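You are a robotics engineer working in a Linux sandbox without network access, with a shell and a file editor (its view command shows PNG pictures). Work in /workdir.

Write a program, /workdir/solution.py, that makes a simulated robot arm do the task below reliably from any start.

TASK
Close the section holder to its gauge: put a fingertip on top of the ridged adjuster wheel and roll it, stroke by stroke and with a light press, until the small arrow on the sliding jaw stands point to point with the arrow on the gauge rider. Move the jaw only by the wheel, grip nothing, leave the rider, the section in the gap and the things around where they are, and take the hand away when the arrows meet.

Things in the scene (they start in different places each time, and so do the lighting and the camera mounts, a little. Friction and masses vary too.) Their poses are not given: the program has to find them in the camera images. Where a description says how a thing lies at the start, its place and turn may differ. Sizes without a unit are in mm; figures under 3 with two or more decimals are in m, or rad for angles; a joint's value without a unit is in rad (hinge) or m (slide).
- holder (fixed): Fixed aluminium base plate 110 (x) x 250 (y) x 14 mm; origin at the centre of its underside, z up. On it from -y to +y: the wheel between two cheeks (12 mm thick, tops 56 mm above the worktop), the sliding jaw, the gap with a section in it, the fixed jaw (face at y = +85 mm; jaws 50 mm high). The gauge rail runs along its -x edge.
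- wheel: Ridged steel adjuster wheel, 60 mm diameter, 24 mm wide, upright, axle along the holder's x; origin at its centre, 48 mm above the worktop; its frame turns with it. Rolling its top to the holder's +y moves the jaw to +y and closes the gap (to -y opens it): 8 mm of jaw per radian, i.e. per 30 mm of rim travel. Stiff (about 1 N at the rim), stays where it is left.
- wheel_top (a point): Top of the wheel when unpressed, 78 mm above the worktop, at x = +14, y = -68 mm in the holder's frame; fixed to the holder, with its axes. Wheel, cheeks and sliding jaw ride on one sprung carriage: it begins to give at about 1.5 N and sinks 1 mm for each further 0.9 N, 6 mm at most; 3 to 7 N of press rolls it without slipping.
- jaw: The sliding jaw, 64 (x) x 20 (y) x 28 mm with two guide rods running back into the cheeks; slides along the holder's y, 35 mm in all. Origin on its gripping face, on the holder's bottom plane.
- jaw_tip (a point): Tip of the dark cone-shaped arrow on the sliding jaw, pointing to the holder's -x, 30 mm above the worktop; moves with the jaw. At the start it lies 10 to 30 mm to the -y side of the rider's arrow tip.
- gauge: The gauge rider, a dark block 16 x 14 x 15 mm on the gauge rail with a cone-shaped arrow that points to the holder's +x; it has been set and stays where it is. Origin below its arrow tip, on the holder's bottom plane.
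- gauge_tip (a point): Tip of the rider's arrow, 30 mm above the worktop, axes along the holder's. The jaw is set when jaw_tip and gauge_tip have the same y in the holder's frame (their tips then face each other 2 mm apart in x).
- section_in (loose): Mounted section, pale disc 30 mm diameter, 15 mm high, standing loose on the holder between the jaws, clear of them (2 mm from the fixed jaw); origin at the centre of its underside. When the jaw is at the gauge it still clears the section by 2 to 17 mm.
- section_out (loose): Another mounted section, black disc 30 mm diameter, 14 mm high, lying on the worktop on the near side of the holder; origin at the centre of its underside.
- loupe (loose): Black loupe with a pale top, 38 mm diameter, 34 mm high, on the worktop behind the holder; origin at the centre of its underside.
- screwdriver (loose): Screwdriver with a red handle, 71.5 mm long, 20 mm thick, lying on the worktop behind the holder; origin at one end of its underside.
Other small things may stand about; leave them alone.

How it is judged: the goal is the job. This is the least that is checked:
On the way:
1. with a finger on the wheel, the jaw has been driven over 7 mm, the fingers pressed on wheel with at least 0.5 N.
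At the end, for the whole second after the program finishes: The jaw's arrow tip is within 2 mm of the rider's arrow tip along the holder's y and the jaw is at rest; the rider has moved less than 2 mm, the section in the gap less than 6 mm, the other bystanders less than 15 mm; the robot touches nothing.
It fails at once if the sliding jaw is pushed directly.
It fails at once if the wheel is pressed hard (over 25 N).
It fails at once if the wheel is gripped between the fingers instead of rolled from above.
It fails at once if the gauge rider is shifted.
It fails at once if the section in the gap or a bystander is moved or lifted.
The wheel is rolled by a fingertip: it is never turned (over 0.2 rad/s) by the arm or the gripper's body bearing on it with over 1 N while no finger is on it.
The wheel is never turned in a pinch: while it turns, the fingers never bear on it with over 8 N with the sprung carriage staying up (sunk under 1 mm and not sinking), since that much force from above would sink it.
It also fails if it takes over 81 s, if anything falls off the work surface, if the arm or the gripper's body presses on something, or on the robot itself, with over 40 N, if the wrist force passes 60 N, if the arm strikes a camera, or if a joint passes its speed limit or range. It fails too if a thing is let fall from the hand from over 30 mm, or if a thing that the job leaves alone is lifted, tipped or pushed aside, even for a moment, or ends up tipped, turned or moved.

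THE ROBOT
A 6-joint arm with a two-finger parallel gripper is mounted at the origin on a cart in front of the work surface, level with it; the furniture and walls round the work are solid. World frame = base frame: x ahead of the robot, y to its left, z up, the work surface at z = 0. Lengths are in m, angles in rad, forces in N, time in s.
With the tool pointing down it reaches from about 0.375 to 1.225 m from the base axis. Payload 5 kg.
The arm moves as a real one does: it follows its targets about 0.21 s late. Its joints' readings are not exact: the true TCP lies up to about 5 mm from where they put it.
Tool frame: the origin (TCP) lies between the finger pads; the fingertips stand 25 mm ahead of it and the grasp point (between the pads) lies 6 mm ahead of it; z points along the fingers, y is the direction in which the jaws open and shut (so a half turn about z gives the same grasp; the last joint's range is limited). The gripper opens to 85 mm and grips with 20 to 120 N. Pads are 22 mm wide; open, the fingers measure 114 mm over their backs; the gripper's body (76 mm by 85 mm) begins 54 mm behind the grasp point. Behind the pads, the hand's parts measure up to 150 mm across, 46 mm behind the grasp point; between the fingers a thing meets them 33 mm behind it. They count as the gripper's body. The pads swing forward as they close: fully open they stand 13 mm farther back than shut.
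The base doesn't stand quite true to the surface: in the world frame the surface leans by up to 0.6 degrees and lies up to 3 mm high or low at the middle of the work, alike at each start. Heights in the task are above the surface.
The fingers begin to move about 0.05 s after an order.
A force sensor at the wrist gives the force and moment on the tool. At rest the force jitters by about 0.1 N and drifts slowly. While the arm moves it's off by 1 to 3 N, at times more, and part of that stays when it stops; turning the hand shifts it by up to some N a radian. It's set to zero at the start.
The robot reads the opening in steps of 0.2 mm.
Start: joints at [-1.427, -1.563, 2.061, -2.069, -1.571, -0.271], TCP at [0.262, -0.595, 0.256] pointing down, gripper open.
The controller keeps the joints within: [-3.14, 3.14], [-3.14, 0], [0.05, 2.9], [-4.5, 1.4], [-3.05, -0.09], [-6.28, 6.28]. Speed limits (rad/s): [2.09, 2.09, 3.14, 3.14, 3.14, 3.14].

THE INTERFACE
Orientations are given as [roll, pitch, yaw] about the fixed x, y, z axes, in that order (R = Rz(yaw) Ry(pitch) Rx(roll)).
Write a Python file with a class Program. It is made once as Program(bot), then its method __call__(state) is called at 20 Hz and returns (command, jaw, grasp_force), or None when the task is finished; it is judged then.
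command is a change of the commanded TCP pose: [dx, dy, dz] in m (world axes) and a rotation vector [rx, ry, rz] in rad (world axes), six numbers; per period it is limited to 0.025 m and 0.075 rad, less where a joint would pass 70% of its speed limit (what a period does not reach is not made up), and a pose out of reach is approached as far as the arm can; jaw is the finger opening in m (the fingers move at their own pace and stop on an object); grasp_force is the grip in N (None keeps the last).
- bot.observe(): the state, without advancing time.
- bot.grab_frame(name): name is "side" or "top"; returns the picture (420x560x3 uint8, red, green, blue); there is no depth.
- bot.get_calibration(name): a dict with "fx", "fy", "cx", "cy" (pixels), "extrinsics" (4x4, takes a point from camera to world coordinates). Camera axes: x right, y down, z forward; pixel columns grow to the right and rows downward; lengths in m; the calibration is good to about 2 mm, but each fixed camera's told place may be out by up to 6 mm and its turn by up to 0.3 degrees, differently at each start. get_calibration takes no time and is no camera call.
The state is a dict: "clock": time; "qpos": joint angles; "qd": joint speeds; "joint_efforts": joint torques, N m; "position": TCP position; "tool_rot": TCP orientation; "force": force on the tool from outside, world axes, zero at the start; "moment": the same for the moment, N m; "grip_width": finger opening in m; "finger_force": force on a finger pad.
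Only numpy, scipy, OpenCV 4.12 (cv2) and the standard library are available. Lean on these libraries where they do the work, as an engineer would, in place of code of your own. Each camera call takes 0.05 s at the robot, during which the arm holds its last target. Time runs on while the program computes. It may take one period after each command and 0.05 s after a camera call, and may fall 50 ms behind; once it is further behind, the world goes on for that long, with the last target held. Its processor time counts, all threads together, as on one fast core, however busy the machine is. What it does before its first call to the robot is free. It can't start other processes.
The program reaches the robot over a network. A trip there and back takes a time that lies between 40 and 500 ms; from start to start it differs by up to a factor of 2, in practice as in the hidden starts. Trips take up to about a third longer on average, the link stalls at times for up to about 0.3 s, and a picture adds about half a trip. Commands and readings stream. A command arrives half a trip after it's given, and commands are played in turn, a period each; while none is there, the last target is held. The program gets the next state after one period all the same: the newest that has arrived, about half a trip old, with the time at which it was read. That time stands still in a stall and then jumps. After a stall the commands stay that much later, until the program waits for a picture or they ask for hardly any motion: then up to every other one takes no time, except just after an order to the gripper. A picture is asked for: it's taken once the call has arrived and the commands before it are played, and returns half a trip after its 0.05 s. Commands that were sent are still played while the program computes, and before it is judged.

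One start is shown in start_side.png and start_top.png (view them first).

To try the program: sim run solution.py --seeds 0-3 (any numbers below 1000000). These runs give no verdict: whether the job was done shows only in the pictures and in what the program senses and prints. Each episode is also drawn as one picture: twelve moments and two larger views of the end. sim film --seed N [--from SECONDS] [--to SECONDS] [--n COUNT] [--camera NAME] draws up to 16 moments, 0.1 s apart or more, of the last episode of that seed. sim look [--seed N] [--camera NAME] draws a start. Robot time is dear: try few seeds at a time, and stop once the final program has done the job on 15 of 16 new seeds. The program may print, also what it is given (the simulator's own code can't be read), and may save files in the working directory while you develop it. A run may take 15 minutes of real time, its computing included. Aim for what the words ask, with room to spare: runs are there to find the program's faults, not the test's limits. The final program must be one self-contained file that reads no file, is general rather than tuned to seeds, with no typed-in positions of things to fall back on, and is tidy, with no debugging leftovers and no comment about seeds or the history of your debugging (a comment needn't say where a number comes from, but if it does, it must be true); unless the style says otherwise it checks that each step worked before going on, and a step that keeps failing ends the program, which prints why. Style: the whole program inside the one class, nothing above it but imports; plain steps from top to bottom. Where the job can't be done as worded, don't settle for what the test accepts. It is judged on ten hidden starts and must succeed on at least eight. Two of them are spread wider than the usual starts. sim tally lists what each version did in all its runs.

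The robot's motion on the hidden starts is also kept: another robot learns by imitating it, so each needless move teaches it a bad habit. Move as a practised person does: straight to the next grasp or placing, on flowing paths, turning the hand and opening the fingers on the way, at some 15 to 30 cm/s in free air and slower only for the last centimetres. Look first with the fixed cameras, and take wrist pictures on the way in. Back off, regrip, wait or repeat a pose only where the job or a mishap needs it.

View /workdir/start_side.png

View /workdir/start_top.png

```bash
cd /workdir; ls -la; sim --help; sim run --help; sim look --help; sim film --help; nproc; python3 -c "import matplotlib; print('mpl')"
```

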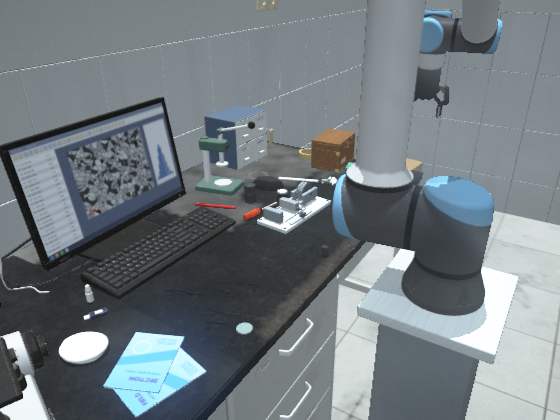

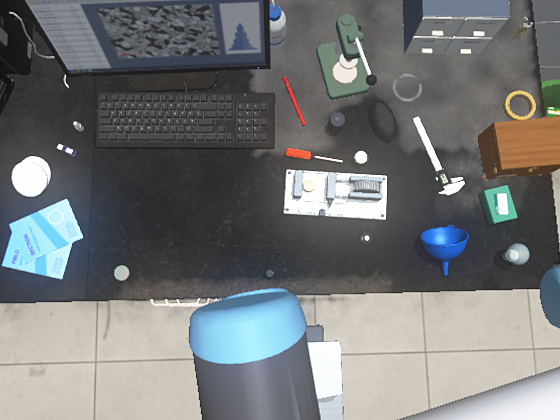

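```text
total 656
drwxr-xr-x  3 agent agent   4096 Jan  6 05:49 .
drwxr-xr-x 23 root  root    4096 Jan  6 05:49 ..
drwxr-xr-x  2 agent agent   4096 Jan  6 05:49 pics
-rw-r--r--  1 agent agent 346919 Jan  1  1970 start_side.png
-rw-r--r--  1 agent agent 310045 Jan  1  1970 start_top.png
usage: sim [-h] {run,look,film,tally} ...

positional arguments:
  {run,look,film,tally}

options:
  -h, --help            show this help message and exit
usage: sim run [-h] [--seeds SEEDS] [--film] program

positional arguments:
  program

options:
  -h, --help     show this help message and exit
  --seeds SEEDS
  --film
usage: sim look [-h] [--seed SEED] [--camera CAMERA]

options:
  -h, --help       show this help message and exit
  --seed SEED
  --camera CAMERA
usage: sim film [-h] [--seed SEED] [--from START] [--to STOP] [--n N]
                [--camera CAMERA]

options:
  -h, --help       show this help message and exit
  --seed SEED
  --from START
  --to STOP
  --n N
  --camera CAMERA
4
Traceback (most recent call last):
  File "<string>", line 1, in <module>
    import matplotlib; print('mpl')
    ^^^^^^^^^^^^^^^^^
ModuleNotFoundError: No module named 'matplotlib'
```

```bash
cd /workdir; mkdir -p data; cat > grab.py <<'E'
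import numpy as np, cv2, time, pickle
class Program:
    def __init__(s,bot):
        s.bot=bot
    def __call__(s,st):
        d={'st':st}
        for n in('top','side'):
            d[n]=[s.bot.grab_frame(n) for _ in range(2)]
            d[n+'_c']=s.bot.get_calibration(n)
        print(st,d['top_c'],d['side_c'])
        print(np.abs(d['top'][0].astype(int)-d['top'][1]).mean())
        import os
        k=len(os.listdir('/workdir/data'))
        pickle.dump(d,open('/workdir/data/%d_%d.pkl'%(k,os.getpid()),'wb'))
        return None
E
sim run grab.py --seeds 0-1; ls data pics
python3 -c "
import cv2
a=cv2.imread('start_top.png')[140:250,270:410];cv2.imwrite('z.png',cv2.resize(a,None,fx=8,fy=8,interpolation=cv2.INTER_CUBIC))
a=cv2.imread('start_side.png')[160:250,235:345];cv2.imwrite('z2.png',cv2.resize(a,None,fx=9,fy=9,interpolation=cv2.INTER_CUBIC))"
```

View /workdir/z.png

View /workdir/z2.png

```text
seed 0: ran (2.48 s)
  peaks (forces smoothed over 0.04 s; joint_speed as a share of its limit): {'wrist_N': 0.02, 'joint_speed': 0.0}
  printed:
    {'clock': 0.0, 'qpos': array([-1.42700266, -1.56330128,  2.06120506, -2.06879901, -1.57080019,
           -0.27100706]), 'qd': array([ 0.00154908, -0.00080542, -0.00299437, -0.00151045, -0.00224608,
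           -0.00018054]), 'joint_efforts': array([-6.81472778e-02, -4.19642435e+01, -4.14638640e+01, -4.12738173e+00,
            7.26383170e-04,  1.88778956e-03]), 'position': array([ 0.26195016, -0.59489553,  0.25634369]), 'tool_rot': array([ 3.14156245e+00, -9.42587147e-05, -1.15599560e+00]), 'force': array([0., 0., 0.]), 'moment': array([-5.34848325e-05, -7.52548680e-04,  4.55224523e-04]), 'finger_force': 0.0, 'grip_width': 0.085484} {'fx': 572.9233251285166, 'fy': 572.9233251285166, 'cx': 281.23236953685273, 'cy': 207.89082954520418, 'extrinsics': array([[ 0.00260068, -0.98537868,  0.17035874,  0.24501923],
           [-0.9999949 , -0.00224725,  0.00226745,  0.00217173],
           [-0.00185146, -0.17036377, -0.9853795 ,  1.37257746],
           [ 0.        ,  0.        ,  0.        ,  1.        ]])} {'fx': 475.48826681541146, 'fy': 475.48826681541146, 'cx': 282.6931928646554, 'cy': 210.65466504620287, 'extrinsics': array([[-0.84152353, -0.23394637,  0.4869366 , -0.20023987],
           [-0.5400302 ,  0.38822043, -0.7467612 ,  0.97255501],
           [-0.01433666, -0.89137758, -0.45303473,  0.67887891],
           [ 0.        ,  0.        ,  0.        ,  1.        ]])}
    0.5051162131519275
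seed 1: ran (2.45 s)
  peaks (forces smoothed over 0.04 s; joint_speed as a share of its limit): {'wrist_N': 0.02, 'joint_speed': 0.0}
  printed:
    {'clock': 0.0, 'qpos': array([-1.42699938, -1.56329828,  2.06120049, -2.06880227, -1.57079927,
           -0.27099839]), 'qd': array([-0.00053115,  0.00066099, -0.0025507 , -0.00038367,  0.00354255,
            0.00244423]), 'joint_efforts': array([-6.70937431e-02, -4.19706142e+01, -4.14614594e+01, -4.12666024e+00,
            6.09496152e-03,  4.46866144e-03]), 'position': array([ 0.26195286, -0.59489815,  0.25634504]), 'tool_rot': array([ 3.14156205e+00, -9.91613848e-05, -1.15600099e+00]), 'force': array([0., 0., 0.]), 'moment': array([0.00872247, 0.00581464, 0.00328672]), 'finger_force': 0.0, 'grip_width': 0.085484} {'fx': 572.9233251285166, 'fy': 572.9233251285166, 'cx': 281.23236953685273, 'cy': 207.89082954520418, 'extrinsics': array([[-1.91063161e-02, -9.89084069e-01,  1.46108360e-01,
             2.44784661e-01],
           [-9.99817431e-01,  1.89351997e-02, -2.56195838e-03,
            -8.50033714e-03],
           [-2.32598743e-04, -1.46130634e-01, -9.89265275e-01,
             1.36805033e+00],
           [ 0.00000000e+00,  0.00000000e+00,  0.00000000e+00,
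             1.00000000e+00]])} {'fx': 475.48826681541146, 'fy': 475.48826681541146, 'cx': 282.6931928646554, 'cy': 210.65466504620287, 'extrinsics': array([[-0.85077386, -0.24270401,  0.46613153, -0.18260197],
           [-0.52548551,  0.40466684, -0.74840479,  0.97745126],
           [-0.00698713, -0.8816686 , -0.47181741,  0.70205959],
           [ 0.        ,  0.        ,  0.        ,  1.        ]])}
    0.5131320861678005
2 run
data:
0_883.pkl
1_885.pkl

pics:
```

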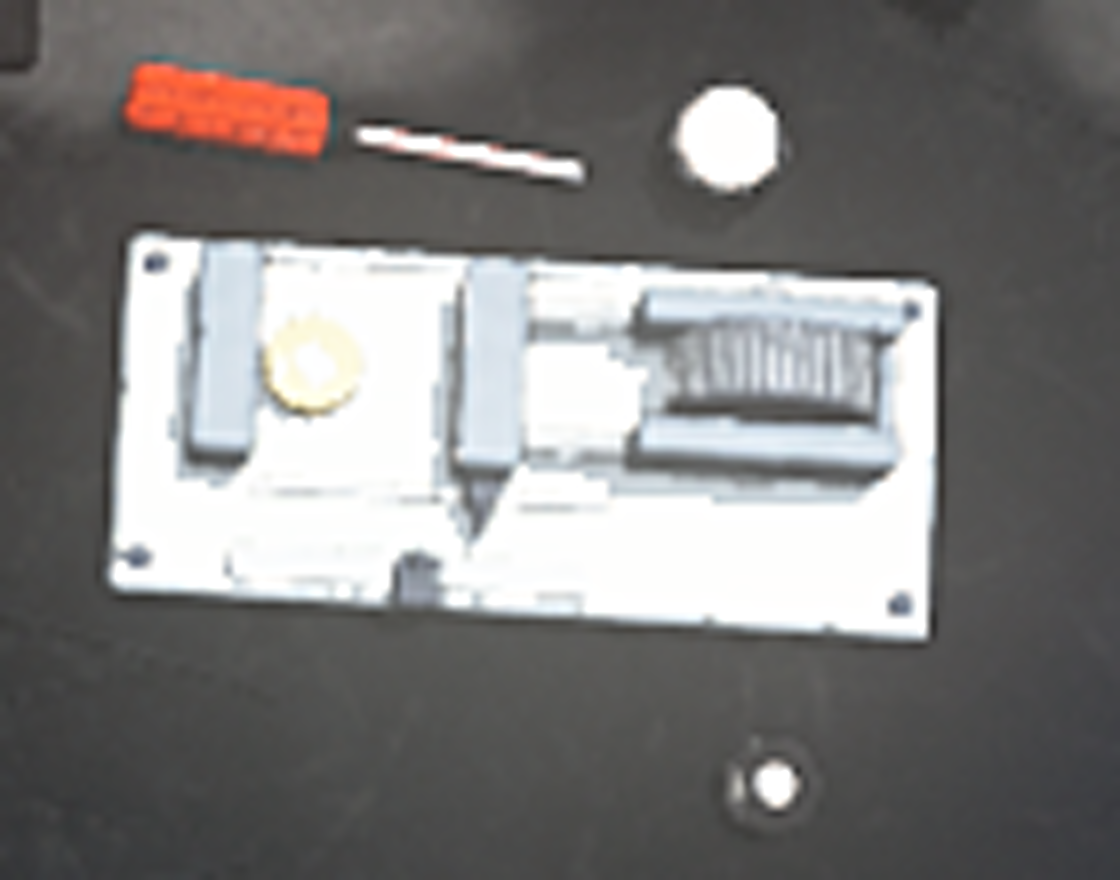

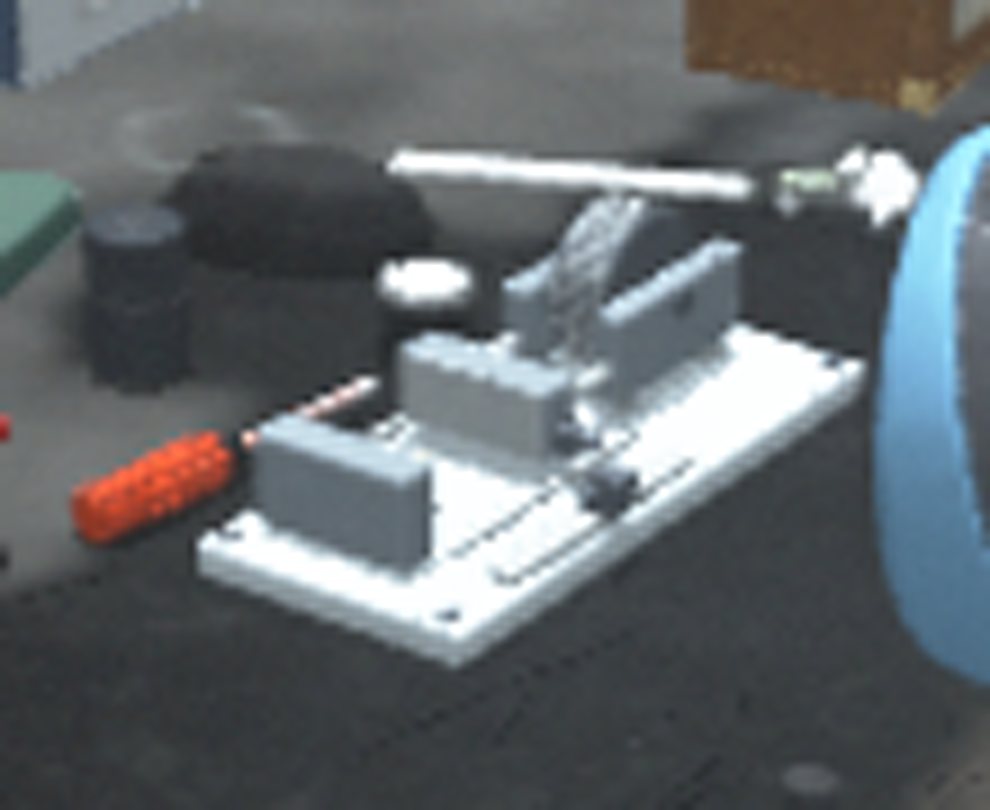

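```bash
cd /workdir; sim look --seed 2 --camera top; sim look --seed 3; ls pics; sim run grab.py --seeds 2-13 | grep -E "^seed"; ls data pics; sim tally
```

```text
picture: /workdir/pics/look_1.png
picture: /workdir/pics/look_2.png
look_1.png
look_2.png
seed 2: ran (2.74 s)
seed 3: ran (2.47 s)
seed 4: ran (2.58 s)
seed 5: ran (2.99 s)
seed 6: ran (2.64 s)
seed 7: ran (2.39 s)
seed 8: ran (2.64 s)
seed 9: ran (2.78 s)
seed 10: ran (2.48 s)
seed 11: ran (2.46 s)
seed 12: ran (2.77 s)
seed 13: ran (2.56 s)
data:
0_883.pkl
10_1019.pkl
11_1022.pkl
12_1025.pkl
13_1033.pkl
1_885.pkl
2_953.pkl
3_952.pkl
4_957.pkl
5_958.pkl
6_985.pkl
7_988.pkl
8_993.pkl
9_1001.pkl

pics:
look_1.png
look_2.png
version 1, grab.py: 14 runs, on seeds 0-13; peak wrist force 0 N, highest fall 0 mm, largest shift of a thing to be left alone 0 mm
The program as it stands hasn't run.
```

```bash
cd /workdir; cat > m.py <<'E'
import pickle,glob,cv2,numpy as np
fs=sorted(glob.glob('data/*.pkl'),key=lambda f:int(f[5:].split('_')[0]))
D=[pickle.load(open(f,'rb')) for f in fs]
if __name__=='__main__':
    t=[d['top'][0][100:310,200:480,::-1] for d in D]
    t=[cv2.resize(x,None,fx=1.7,fy=1.7,interpolation=cv2.INTER_CUBIC) for x in t]
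    t+= [t[0]*0]*2
    cv2.imwrite('z.png',np.vstack([np.hstack(t[i:i+4]) for i in range(0,16,4)]))
E
python3 m.py
```

View /workdir/z.png

View /workdir/pics/look_2.png

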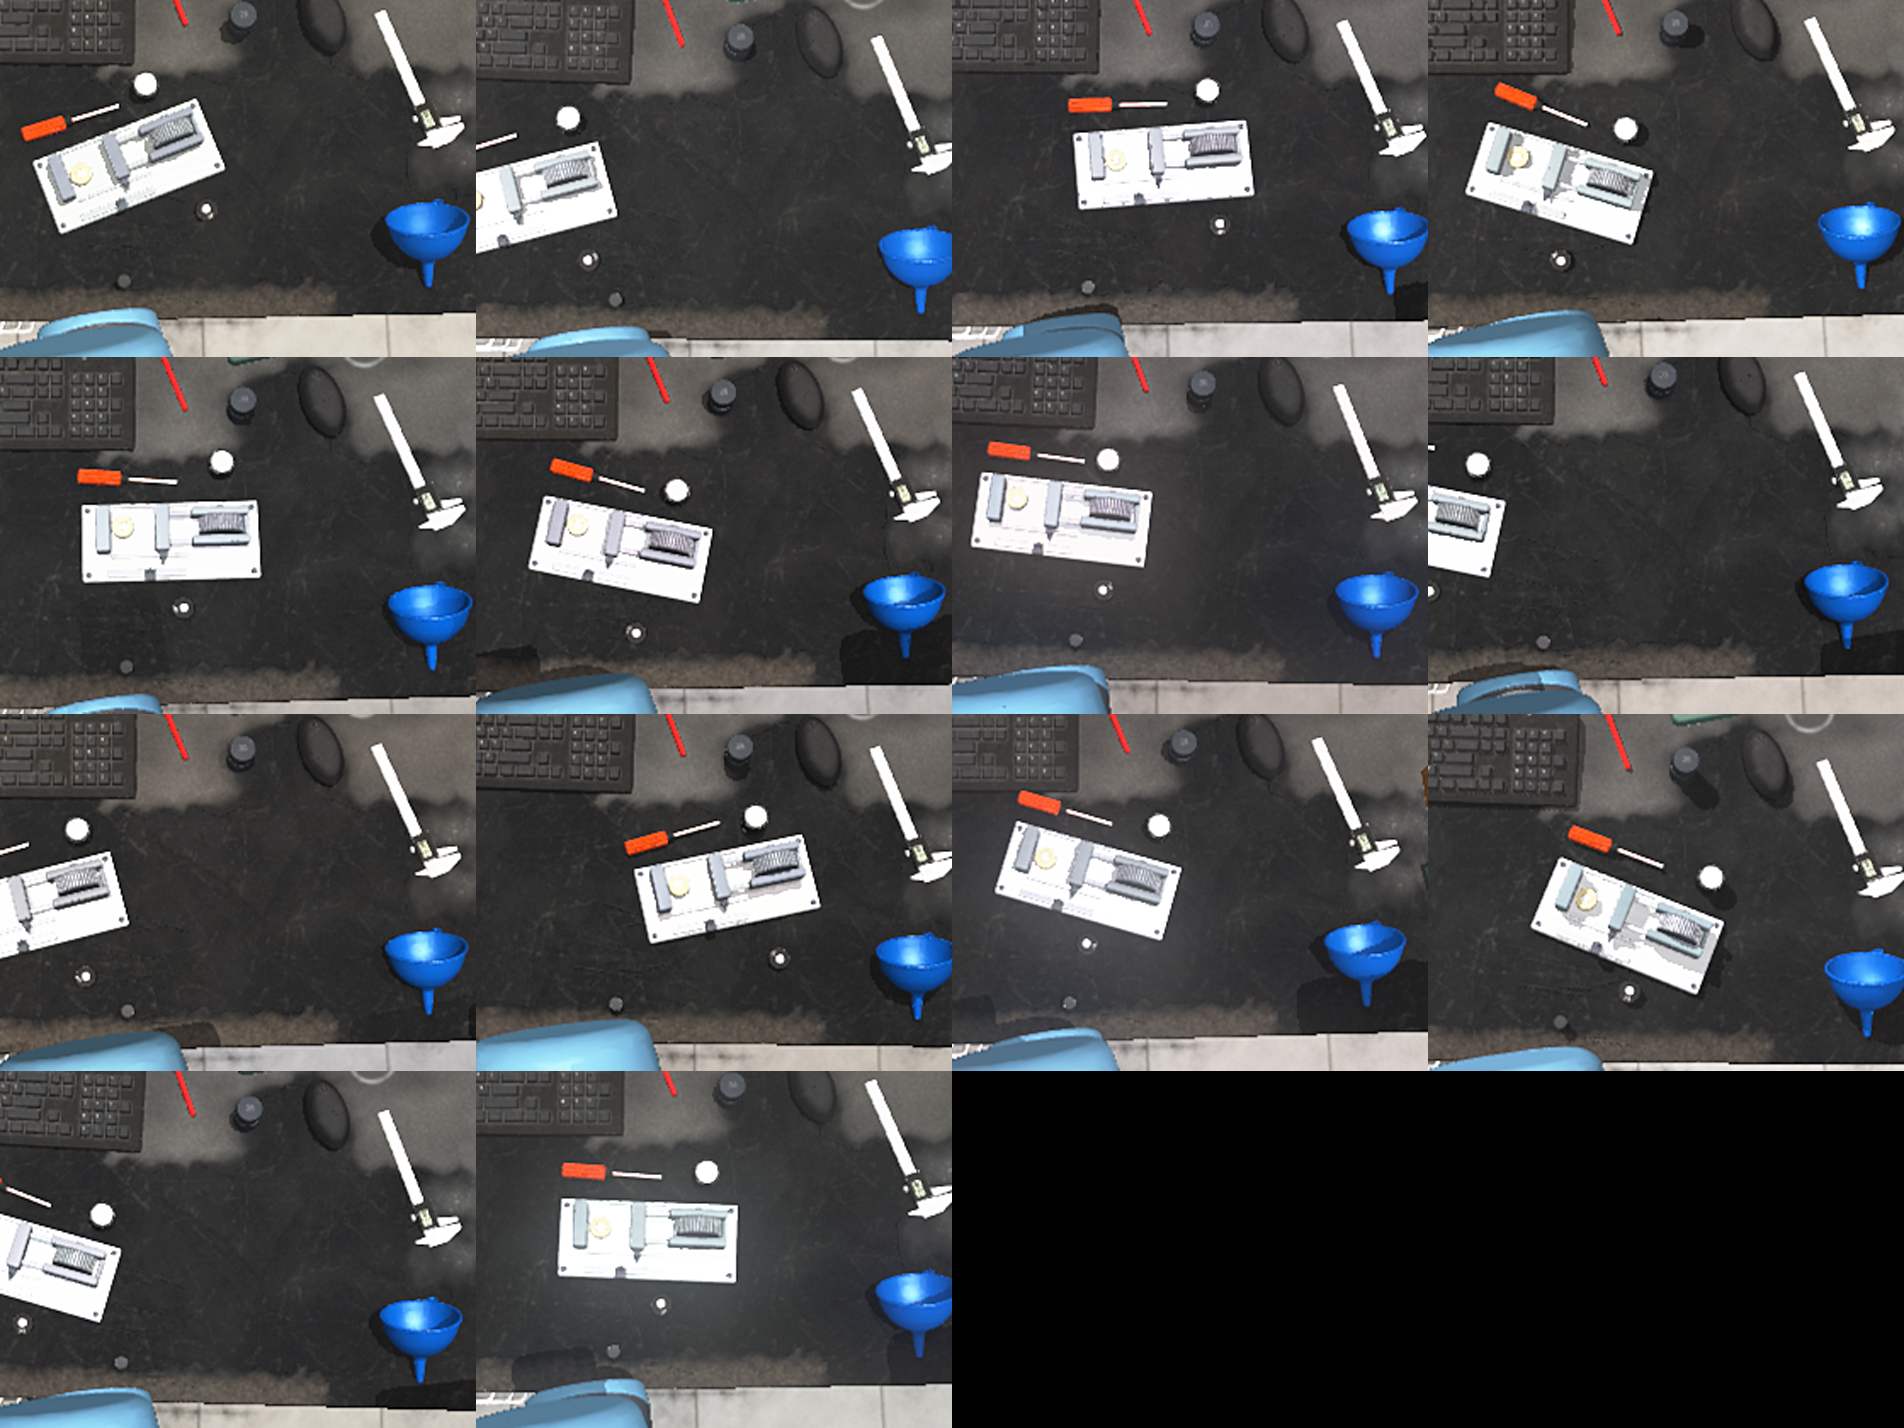

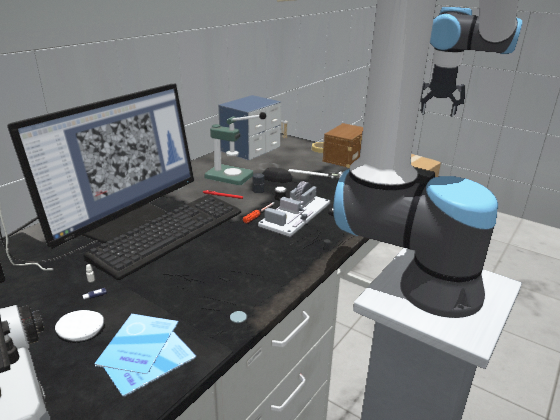

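```bash
cd /workdir; cat > v.py <<'E'
from m import *
def proj(c,P):
    E=c['extrinsics'];q=(P-E[:3,3])@E[:3,:3]
    return np.stack([c['fx']*q[...,0]/q[...,2]+c['cx'],c['fy']*q[...,1]/q[...,2]+c['cy']],-1)
def back(c,uv,z):
    E=c['extrinsics'];d=np.stack([(uv[...,0]-c['cx'])/c['fx'],(uv[...,1]-c['cy'])/c['fy'],np.ones(uv.shape[:-1])],-1)@E[:3,:3].T
    return E[:3,3]+d*((z-E[2,3])/d[...,2])[...,None]
def find(im,c):
    m=(im.min(2)>130).astype(np.uint8)
    best=None
    for k in cv2.findContours(m,cv2.RETR_EXTERNAL,cv2.CHAIN_APPROX_NONE)[0]:
        if len(k)<100: continue
        w=back(c,k[:,0].astype(float),.014)[:,:2]
        (x,y),(a,b),t=cv2.minAreaRect((w*1000).astype(np.float32))
        if a>b:a,b,t=b,a,t+90
        e=abs(a-110)+abs(b-250)
        if best is None or e<best[0]:best=(e,x/1000,y/1000,np.radians((t+90)%180-90),a,b)
    return best
def W(p,P):
    c,s=np.cos(p[2]),np.sin(p[2])
    return P@np.array([[c,s,0],[-s,c,0],[0,0,1]])+[p[0],p[1],0]
def rect(im,c,p,xs,ys,z,it=cv2.INTER_CUBIC):
    X,Y=np.meshgrid(xs,ys,indexing='ij');uv=proj(c,W(p,np.stack([X,Y,X*0+z],-1)/1000)).astype(np.float32)
    return cv2.remap(im,uv[...,0],uv[...,1],it)
if __name__=='__main__':
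    o=[];o2=[]
    for d in D:
        b=find(d['top'][0],d['top_c']);print(np.round(b,3))
        o.append(rect(d['top'][0],d['top_c'],b[1:4],np.arange(60,-65,-.25),np.arange(70,-45,-.25),30)[...,::-1])
        u,v=proj(d['side_c'],W(b[1:4],np.array([0,0,.03]))).astype(int)
        o2.append(cv2.resize(d['side'][0][v-35:v+35,u-48:u+48,::-1],None,fx=5,fy=5,interpolation=cv2.INTER_CUBIC))
    cv2.imwrite('z.png',np.vstack([np.hstack(o[i:i+4]) for i in range(0,12,4)]))
    cv2.imwrite('z2.png',np.vstack([np.hstack(o2[i:i+4]) for i in range(0,12,4)]))
    d=D[4];b=find(d['top'][0],d['top_c']);u,v=proj(d['top_c'],W(b[1:4],np.array([-.03,0.01,.03]))).astype(int)
    np.set_printoptions(linewidth=200);print(d['top'][0][v-8:v+14,u-12:u+12,1])
E
python3 v.py
```

View /workdir/z.png

View /workdir/z2.png

```text
[1.34900e+00 4.72000e-01 2.00000e-03 3.58000e-01 1.11277e+02 2.49927e+02]
[3.66900e+00 4.56000e-01 1.37000e-01 2.61000e-01 1.11931e+02 2.51739e+02]
[ 2.45700e+00  4.87000e-01 -1.11000e-01  6.70000e-02  1.11252e+02
  2.51205e+02]
[ 3.39700e+00  4.67000e-01  4.00000e-03 -3.28000e-01  1.11804e+02
  2.51594e+02]
[ 9.78000e-01  4.82000e-01 -6.20000e-02 -5.00000e-03  1.10701e+02
  2.49723e+02]
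[ 8.41000e-01  4.59000e-01 -1.90000e-02 -2.22000e-01  1.10719e+02
  2.50122e+02]
[ 2.83600e+00  4.88000e-01  2.60000e-02 -9.70000e-02  1.11505e+02
  2.51331e+02]
[ 2.72400e+00  4.87000e-01  1.89000e-01 -2.17000e-01  1.11432e+02
  2.51292e+02]
[3.55300e+00 4.61000e-01 1.31000e-01 2.28000e-01 1.11809e+02 2.51743e+02]
[ 1.81100e+00  4.88000e-01 -1.51000e-01  2.18000e-01  1.11223e+02
  2.50588e+02]
[ 2.31900e+00  4.90000e-01 -2.50000e-02 -3.09000e-01  1.11510e+02
  2.50809e+02]
[ 2.04200e+00  4.43000e-01 -9.00000e-02 -3.76000e-01  1.11444e+02
  2.50599e+02]
[ 2.56800e+00  4.56000e-01  1.47000e-01 -2.61000e-01  1.11644e+02
  2.50924e+02]
[ 3.26900e+00  4.74000e-01 -4.60000e-02 -6.20000e-02  1.11878e+02
  2.51391e+02]
[[253 253 253 253 253 255 255 129 232 249 241 240 239 240 238 210 167 225 230 228 228 228 228 237]
 [253 253 253 253 253 255 255 111 173 211 204 202 194 189 180 180 242 255 253 252 252 252 252 253]
 [253 253 253 253 253 255 255 105  68 104 104 103  97  87  75 164 255 255 255 255 255 255 254 254]
 [253 253 253 253 253 255 255 246 137  78 110 109 109 109 135 242 255 255 255 255 255 255 255 254]
 [254 254 254 254 254 255 255 255 255 146 132 134 136 138 161 240 255 250 247 229 231 236 242 244]
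 [251 251 251 251 251 251 253 255 255 243 151 139 144 143 174 253 252 251 249 240 241 243 246 247]
 [232 232 231 232 228 226 220 204 215 211  99 122 118 108 172 229 222 224 222 218 216 223 240 238]
 [250 250 249 250 249 249 248 245 250 244  76 102 108 127 239 254 248 247 246 245 245 246 250 249]
 [254 254 254 254 254 254 255 255 255 255 247 121 124 217 255 255 255 255 255 255 255 255 254 254]
 [253 253 253 253 253 253 253 253 254 255 255 119 140 250 255 254 253 253 253 253 253 253 253 253]
 [253 253 253 253 253 253 253 253 253 255 255 116 173 255 255 253 253 253 253 253 253 253 253 253]
 [253 254 254 255 255 255 254 254 254 255 255 241 230 255 254 253 253 253 253 253 253 253 253 253]
 [255 255 255 255 240 255 255 255 255 255 255 255 254 255 254 254 254 254 254 254 254 254 254 254]
 [250 240 241 218 143 242 238 224 240 245 249 249 250 249 250 249 249 250 250 249 248 243 244 245]
 [242 147 133 104  98 108 127 141 242 240 243 242 243 243 244 244 243 245 245 244 244 239 240 240]
 [250 122  86  86 101  86  92 171 255 251 248 247 248 248 248 248 248 248 248 248 248 248 248 248]
 [251 127 115 125 128 122 110 184 255 253 251 251 252 253 253 253 253 253 253 252 253 253 253 253]
 [255 142 134 136 136 134 126 167 242 232 238 235 226 217 217 213 201 204 214 213 211 210 218 224]
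 [255 158 131 137 139 139 129 176 255 255 239 237 231 226 225 234 255 254 255 255 255 255 255 255]
 [255 174 137 127 129 125 112 163 255 254 231 227 217 216 210 212 245 244 242 241 241 240 238 232]
 [188 119  93  79  73  70  61  92 145 133 127 121 107 103  99  77  80  79  77  73  70  70  63  44]
 [ 38  40  28  30  23  24  22  29  36  30  27  30  27  26  32  30  36  34  29  35  40  39  38  36]]
```

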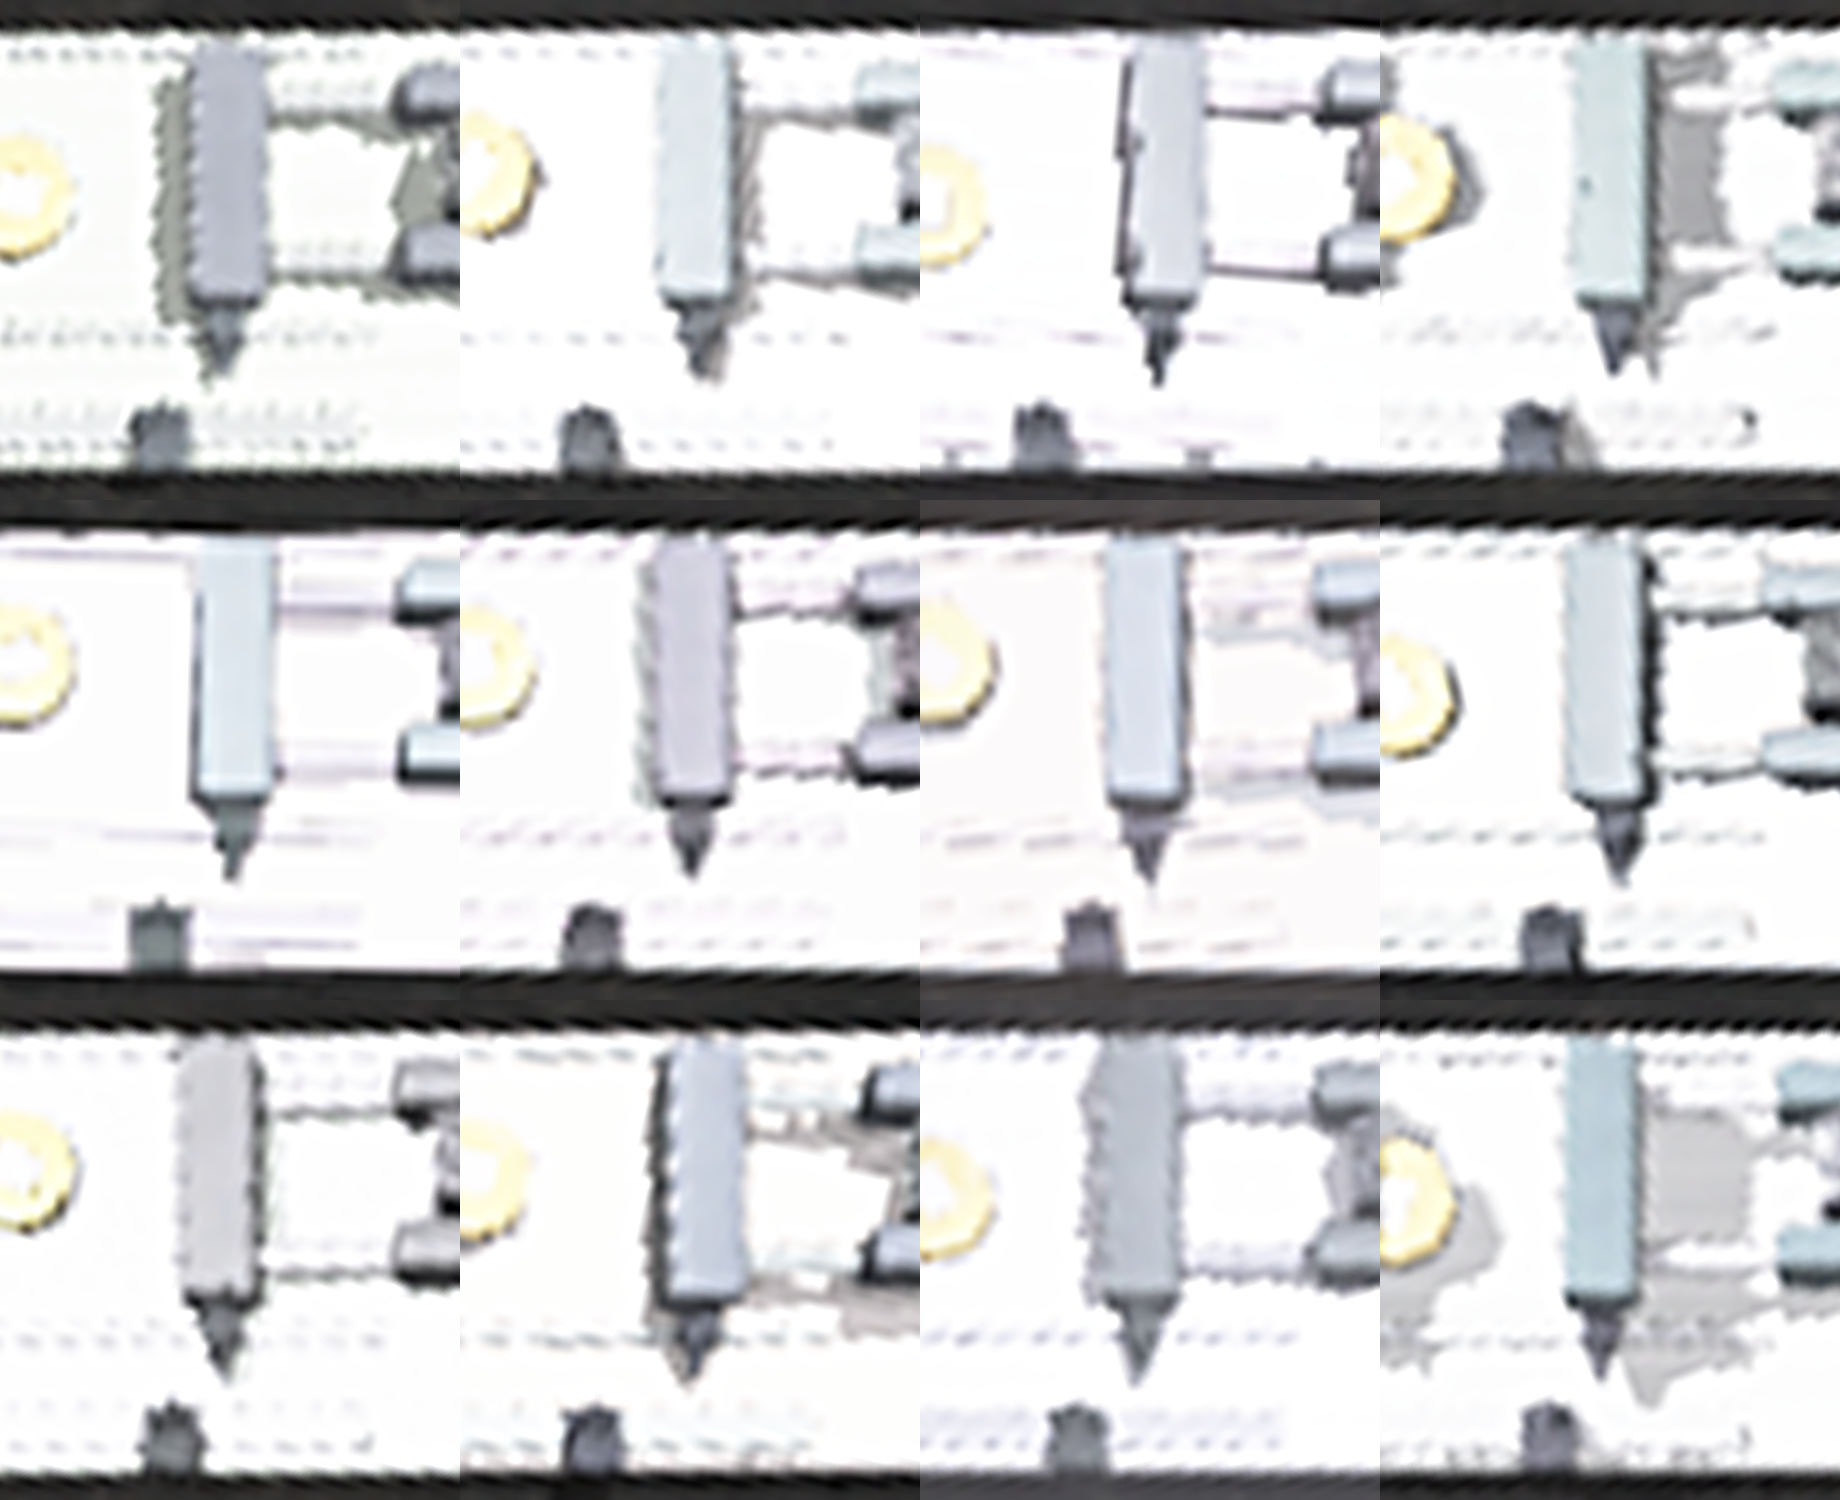

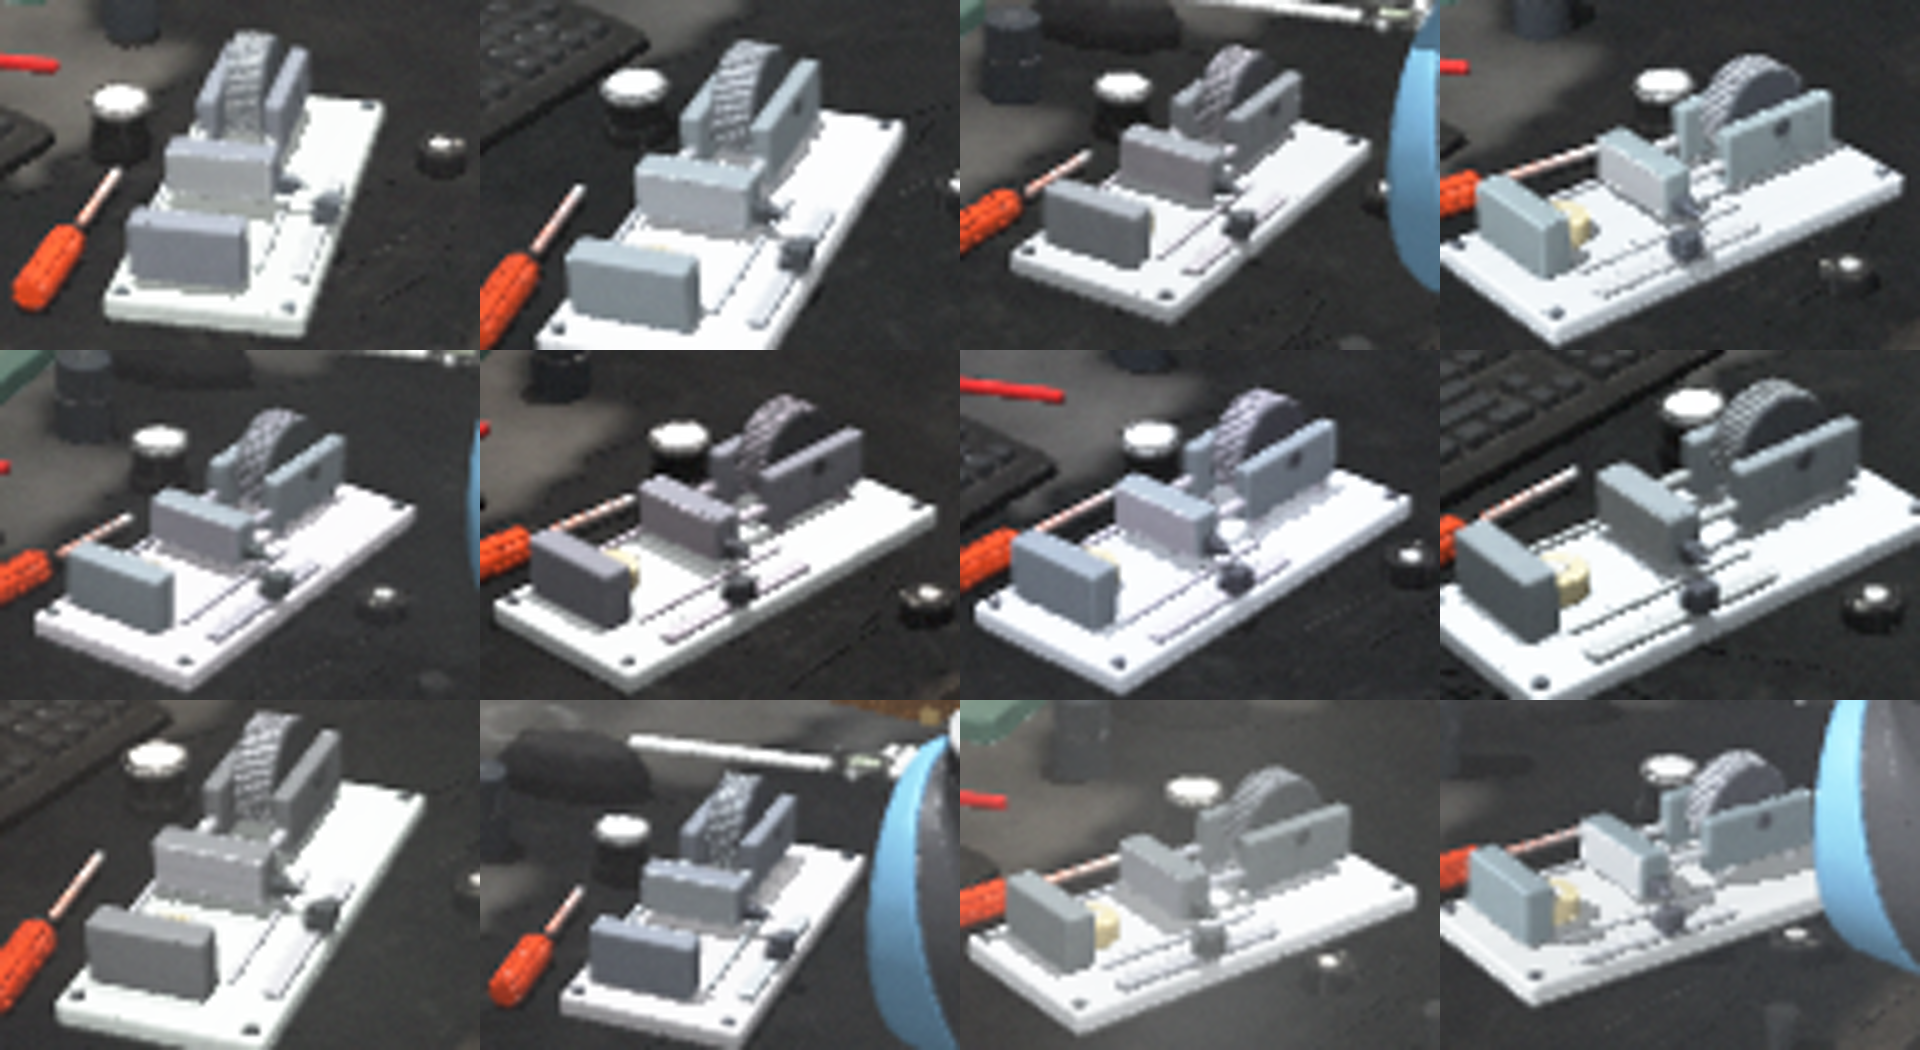

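```bash
cd /workdir; mkdir -p log; cat > exp.py <<'E'
import numpy as np, cv2, pickle, os
from scipy.spatial.transform import Rotation as Rot
def back(c,uv,z):
    E=c['extrinsics'];d=np.stack([(uv[...,0]-c['cx'])/c['fx'],(uv[...,1]-c['cy'])/c['fy'],np.ones(uv.shape[:-1])],-1)@E[:3,:3].T
    return E[:3,3]+d*((z-E[2,3])/d[...,2])[...,None]
def find(im,c):
    m=(im.min(2)>130).astype(np.uint8)
    best=None
    for k in cv2.findContours(m,cv2.RETR_EXTERNAL,cv2.CHAIN_APPROX_NONE)[0]:
        if len(k)<100: continue
        w=back(c,k[:,0].astype(float),.014)[:,:2]
        (x,y),(a,b),t=cv2.minAreaRect((w*1000).astype(np.float32))
        if a>b:a,b,t=b,a,t+90
        e=abs(a-110)+abs(b-250)
        if best is None or e<best[0]:best=(e,x/1000,y/1000,np.radians((t+90)%180-90),a,b)
    return best
class Program:
    def __init__(s,bot):
        s.bot=bot;s.g=s.run();s.L=[];s.I=[];s.tag=''
    def __call__(s,st):
        s.st=st
        c=next(s.g,None)
        s.L.append((s.tag,st,s.p.copy()))
        if c is None:
            pickle.dump(dict(L=s.L,I=s.I,c=s.bot.get_calibration('top'),cs=s.bot.get_calibration('side'),b=s.b),open('/workdir/log/e_%.3f.pkl'%s.b[2],'wb'));return None
        return c,0.,40
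    def pic(s):
        s.I.append((s.tag,s.bot.grab_frame('top'),s.bot.grab_frame('side'),s.bot.observe()))
    def to(s,p,R=None):
        R=s.R if R is None else R
        c=np.r_[p-s.p,(R*s.R.inv()).as_rotvec()];s.p=p.copy();s.R=R;return c
    def line(s,p,T):
        a=s.p.copy();n=int(T*20)
        for i in range(1,n+1):
            u=i/n;yield s.to(a+(p-a)*(u*u*(3-2*u)))
    def wait(s,T):
        for i in range(int(T*20)):yield np.zeros(6)
    def run(s):
        s.p=s.st['position'].copy();s.R=Rot.from_euler('xyz',s.st['tool_rot'])
        s.pic();s.b=b=find(s.I[0][1],s.bot.get_calibration('top'))
        H=Rot.from_euler('z',b[3]);a=np.radians(20)
        R=H*Rot.from_euler('y',a)*Rot.from_euler('xyz',[np.pi,0,-np.pi/2])
        o=np.array([b[1],b[2],0])+H.apply([.014-.004,-.068,.078+.003])-R.apply([0,0,.025])
        ey=H.apply([0,1,0]);ez=np.array([0,0,1.])
        p0=s.p.copy();R0=s.R;e=o+.014*ez;m=np.r_[e[:2],p0[2]];rv=(R*R0.inv()).as_rotvec()
        s.tag='go'
        for i in range(1,71):
            u=i/70;u=u*u*(3-2*u)
            yield s.to((1-u)**2*p0+2*u*(1-u)*m+u*u*e,Rot.from_rotvec(rv*min(1,u*1.2))*R0)
        s.tag='hover'
        yield from s.wait(1.5);s.pic()
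        s.tag='air'
        yield from s.line(e+.012*ey,.6);yield from s.line(e-.012*ey,.8);yield from s.line(e,.6);yield from s.wait(1)
        f0=s.st['force'][2];s.tag='down'
        while s.st['force'][2]-f0<4.0 and s.p[2]>o[2]-.014:
            yield s.to(np.r_[s.p[:2],max(s.p[2]-.0003,min(s.p[2],s.st['position'][2]-.002))])
        zc=s.st['position'][2];o[2]=zc
        s.tag='hold';yield from s.line(o,.2);yield from s.wait(1.2);s.pic()
        s.tag='str0';yield from s.line(o+.012*ey,.6)
        for k in range(2):
            s.tag='up';yield from s.line(s.p+.009*ez,.4)
            s.tag='back';yield from s.line(s.p-.024*ey,.6);yield from s.wait(.5);s.pic()
            s.tag='dn';yield from s.line(s.p-.009*ez,.5)
            s.tag='str';yield from s.line(s.p+.024*ey,1.)
        s.tag='up';yield from s.line(s.p+.009*ez,.4);yield from s.wait(1);s.pic()
E
sim run exp.py --seeds 4,7; ls log pics
```

```text
seed 4: ran (26.19 s)
  peaks (forces smoothed over 0.04 s; joint_speed as a share of its limit): {'wrist_N': 4.97, 'joint_speed': 0.26}
seed 7: ran (25.75 s)
  peaks (forces smoothed over 0.04 s; joint_speed as a share of its limit): {'wrist_N': 5.27, 'joint_speed': 0.41}
seed 4 drawn, picture: /workdir/pics/film_16_4.png
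seed 7 drawn, picture: /workdir/pics/film_16_7.png
2 run
log:
e_-0.062.pkl
e_0.189.pkl

pics:
film_16_4.png
film_16_7.png
look_1.png
look_2.png
```

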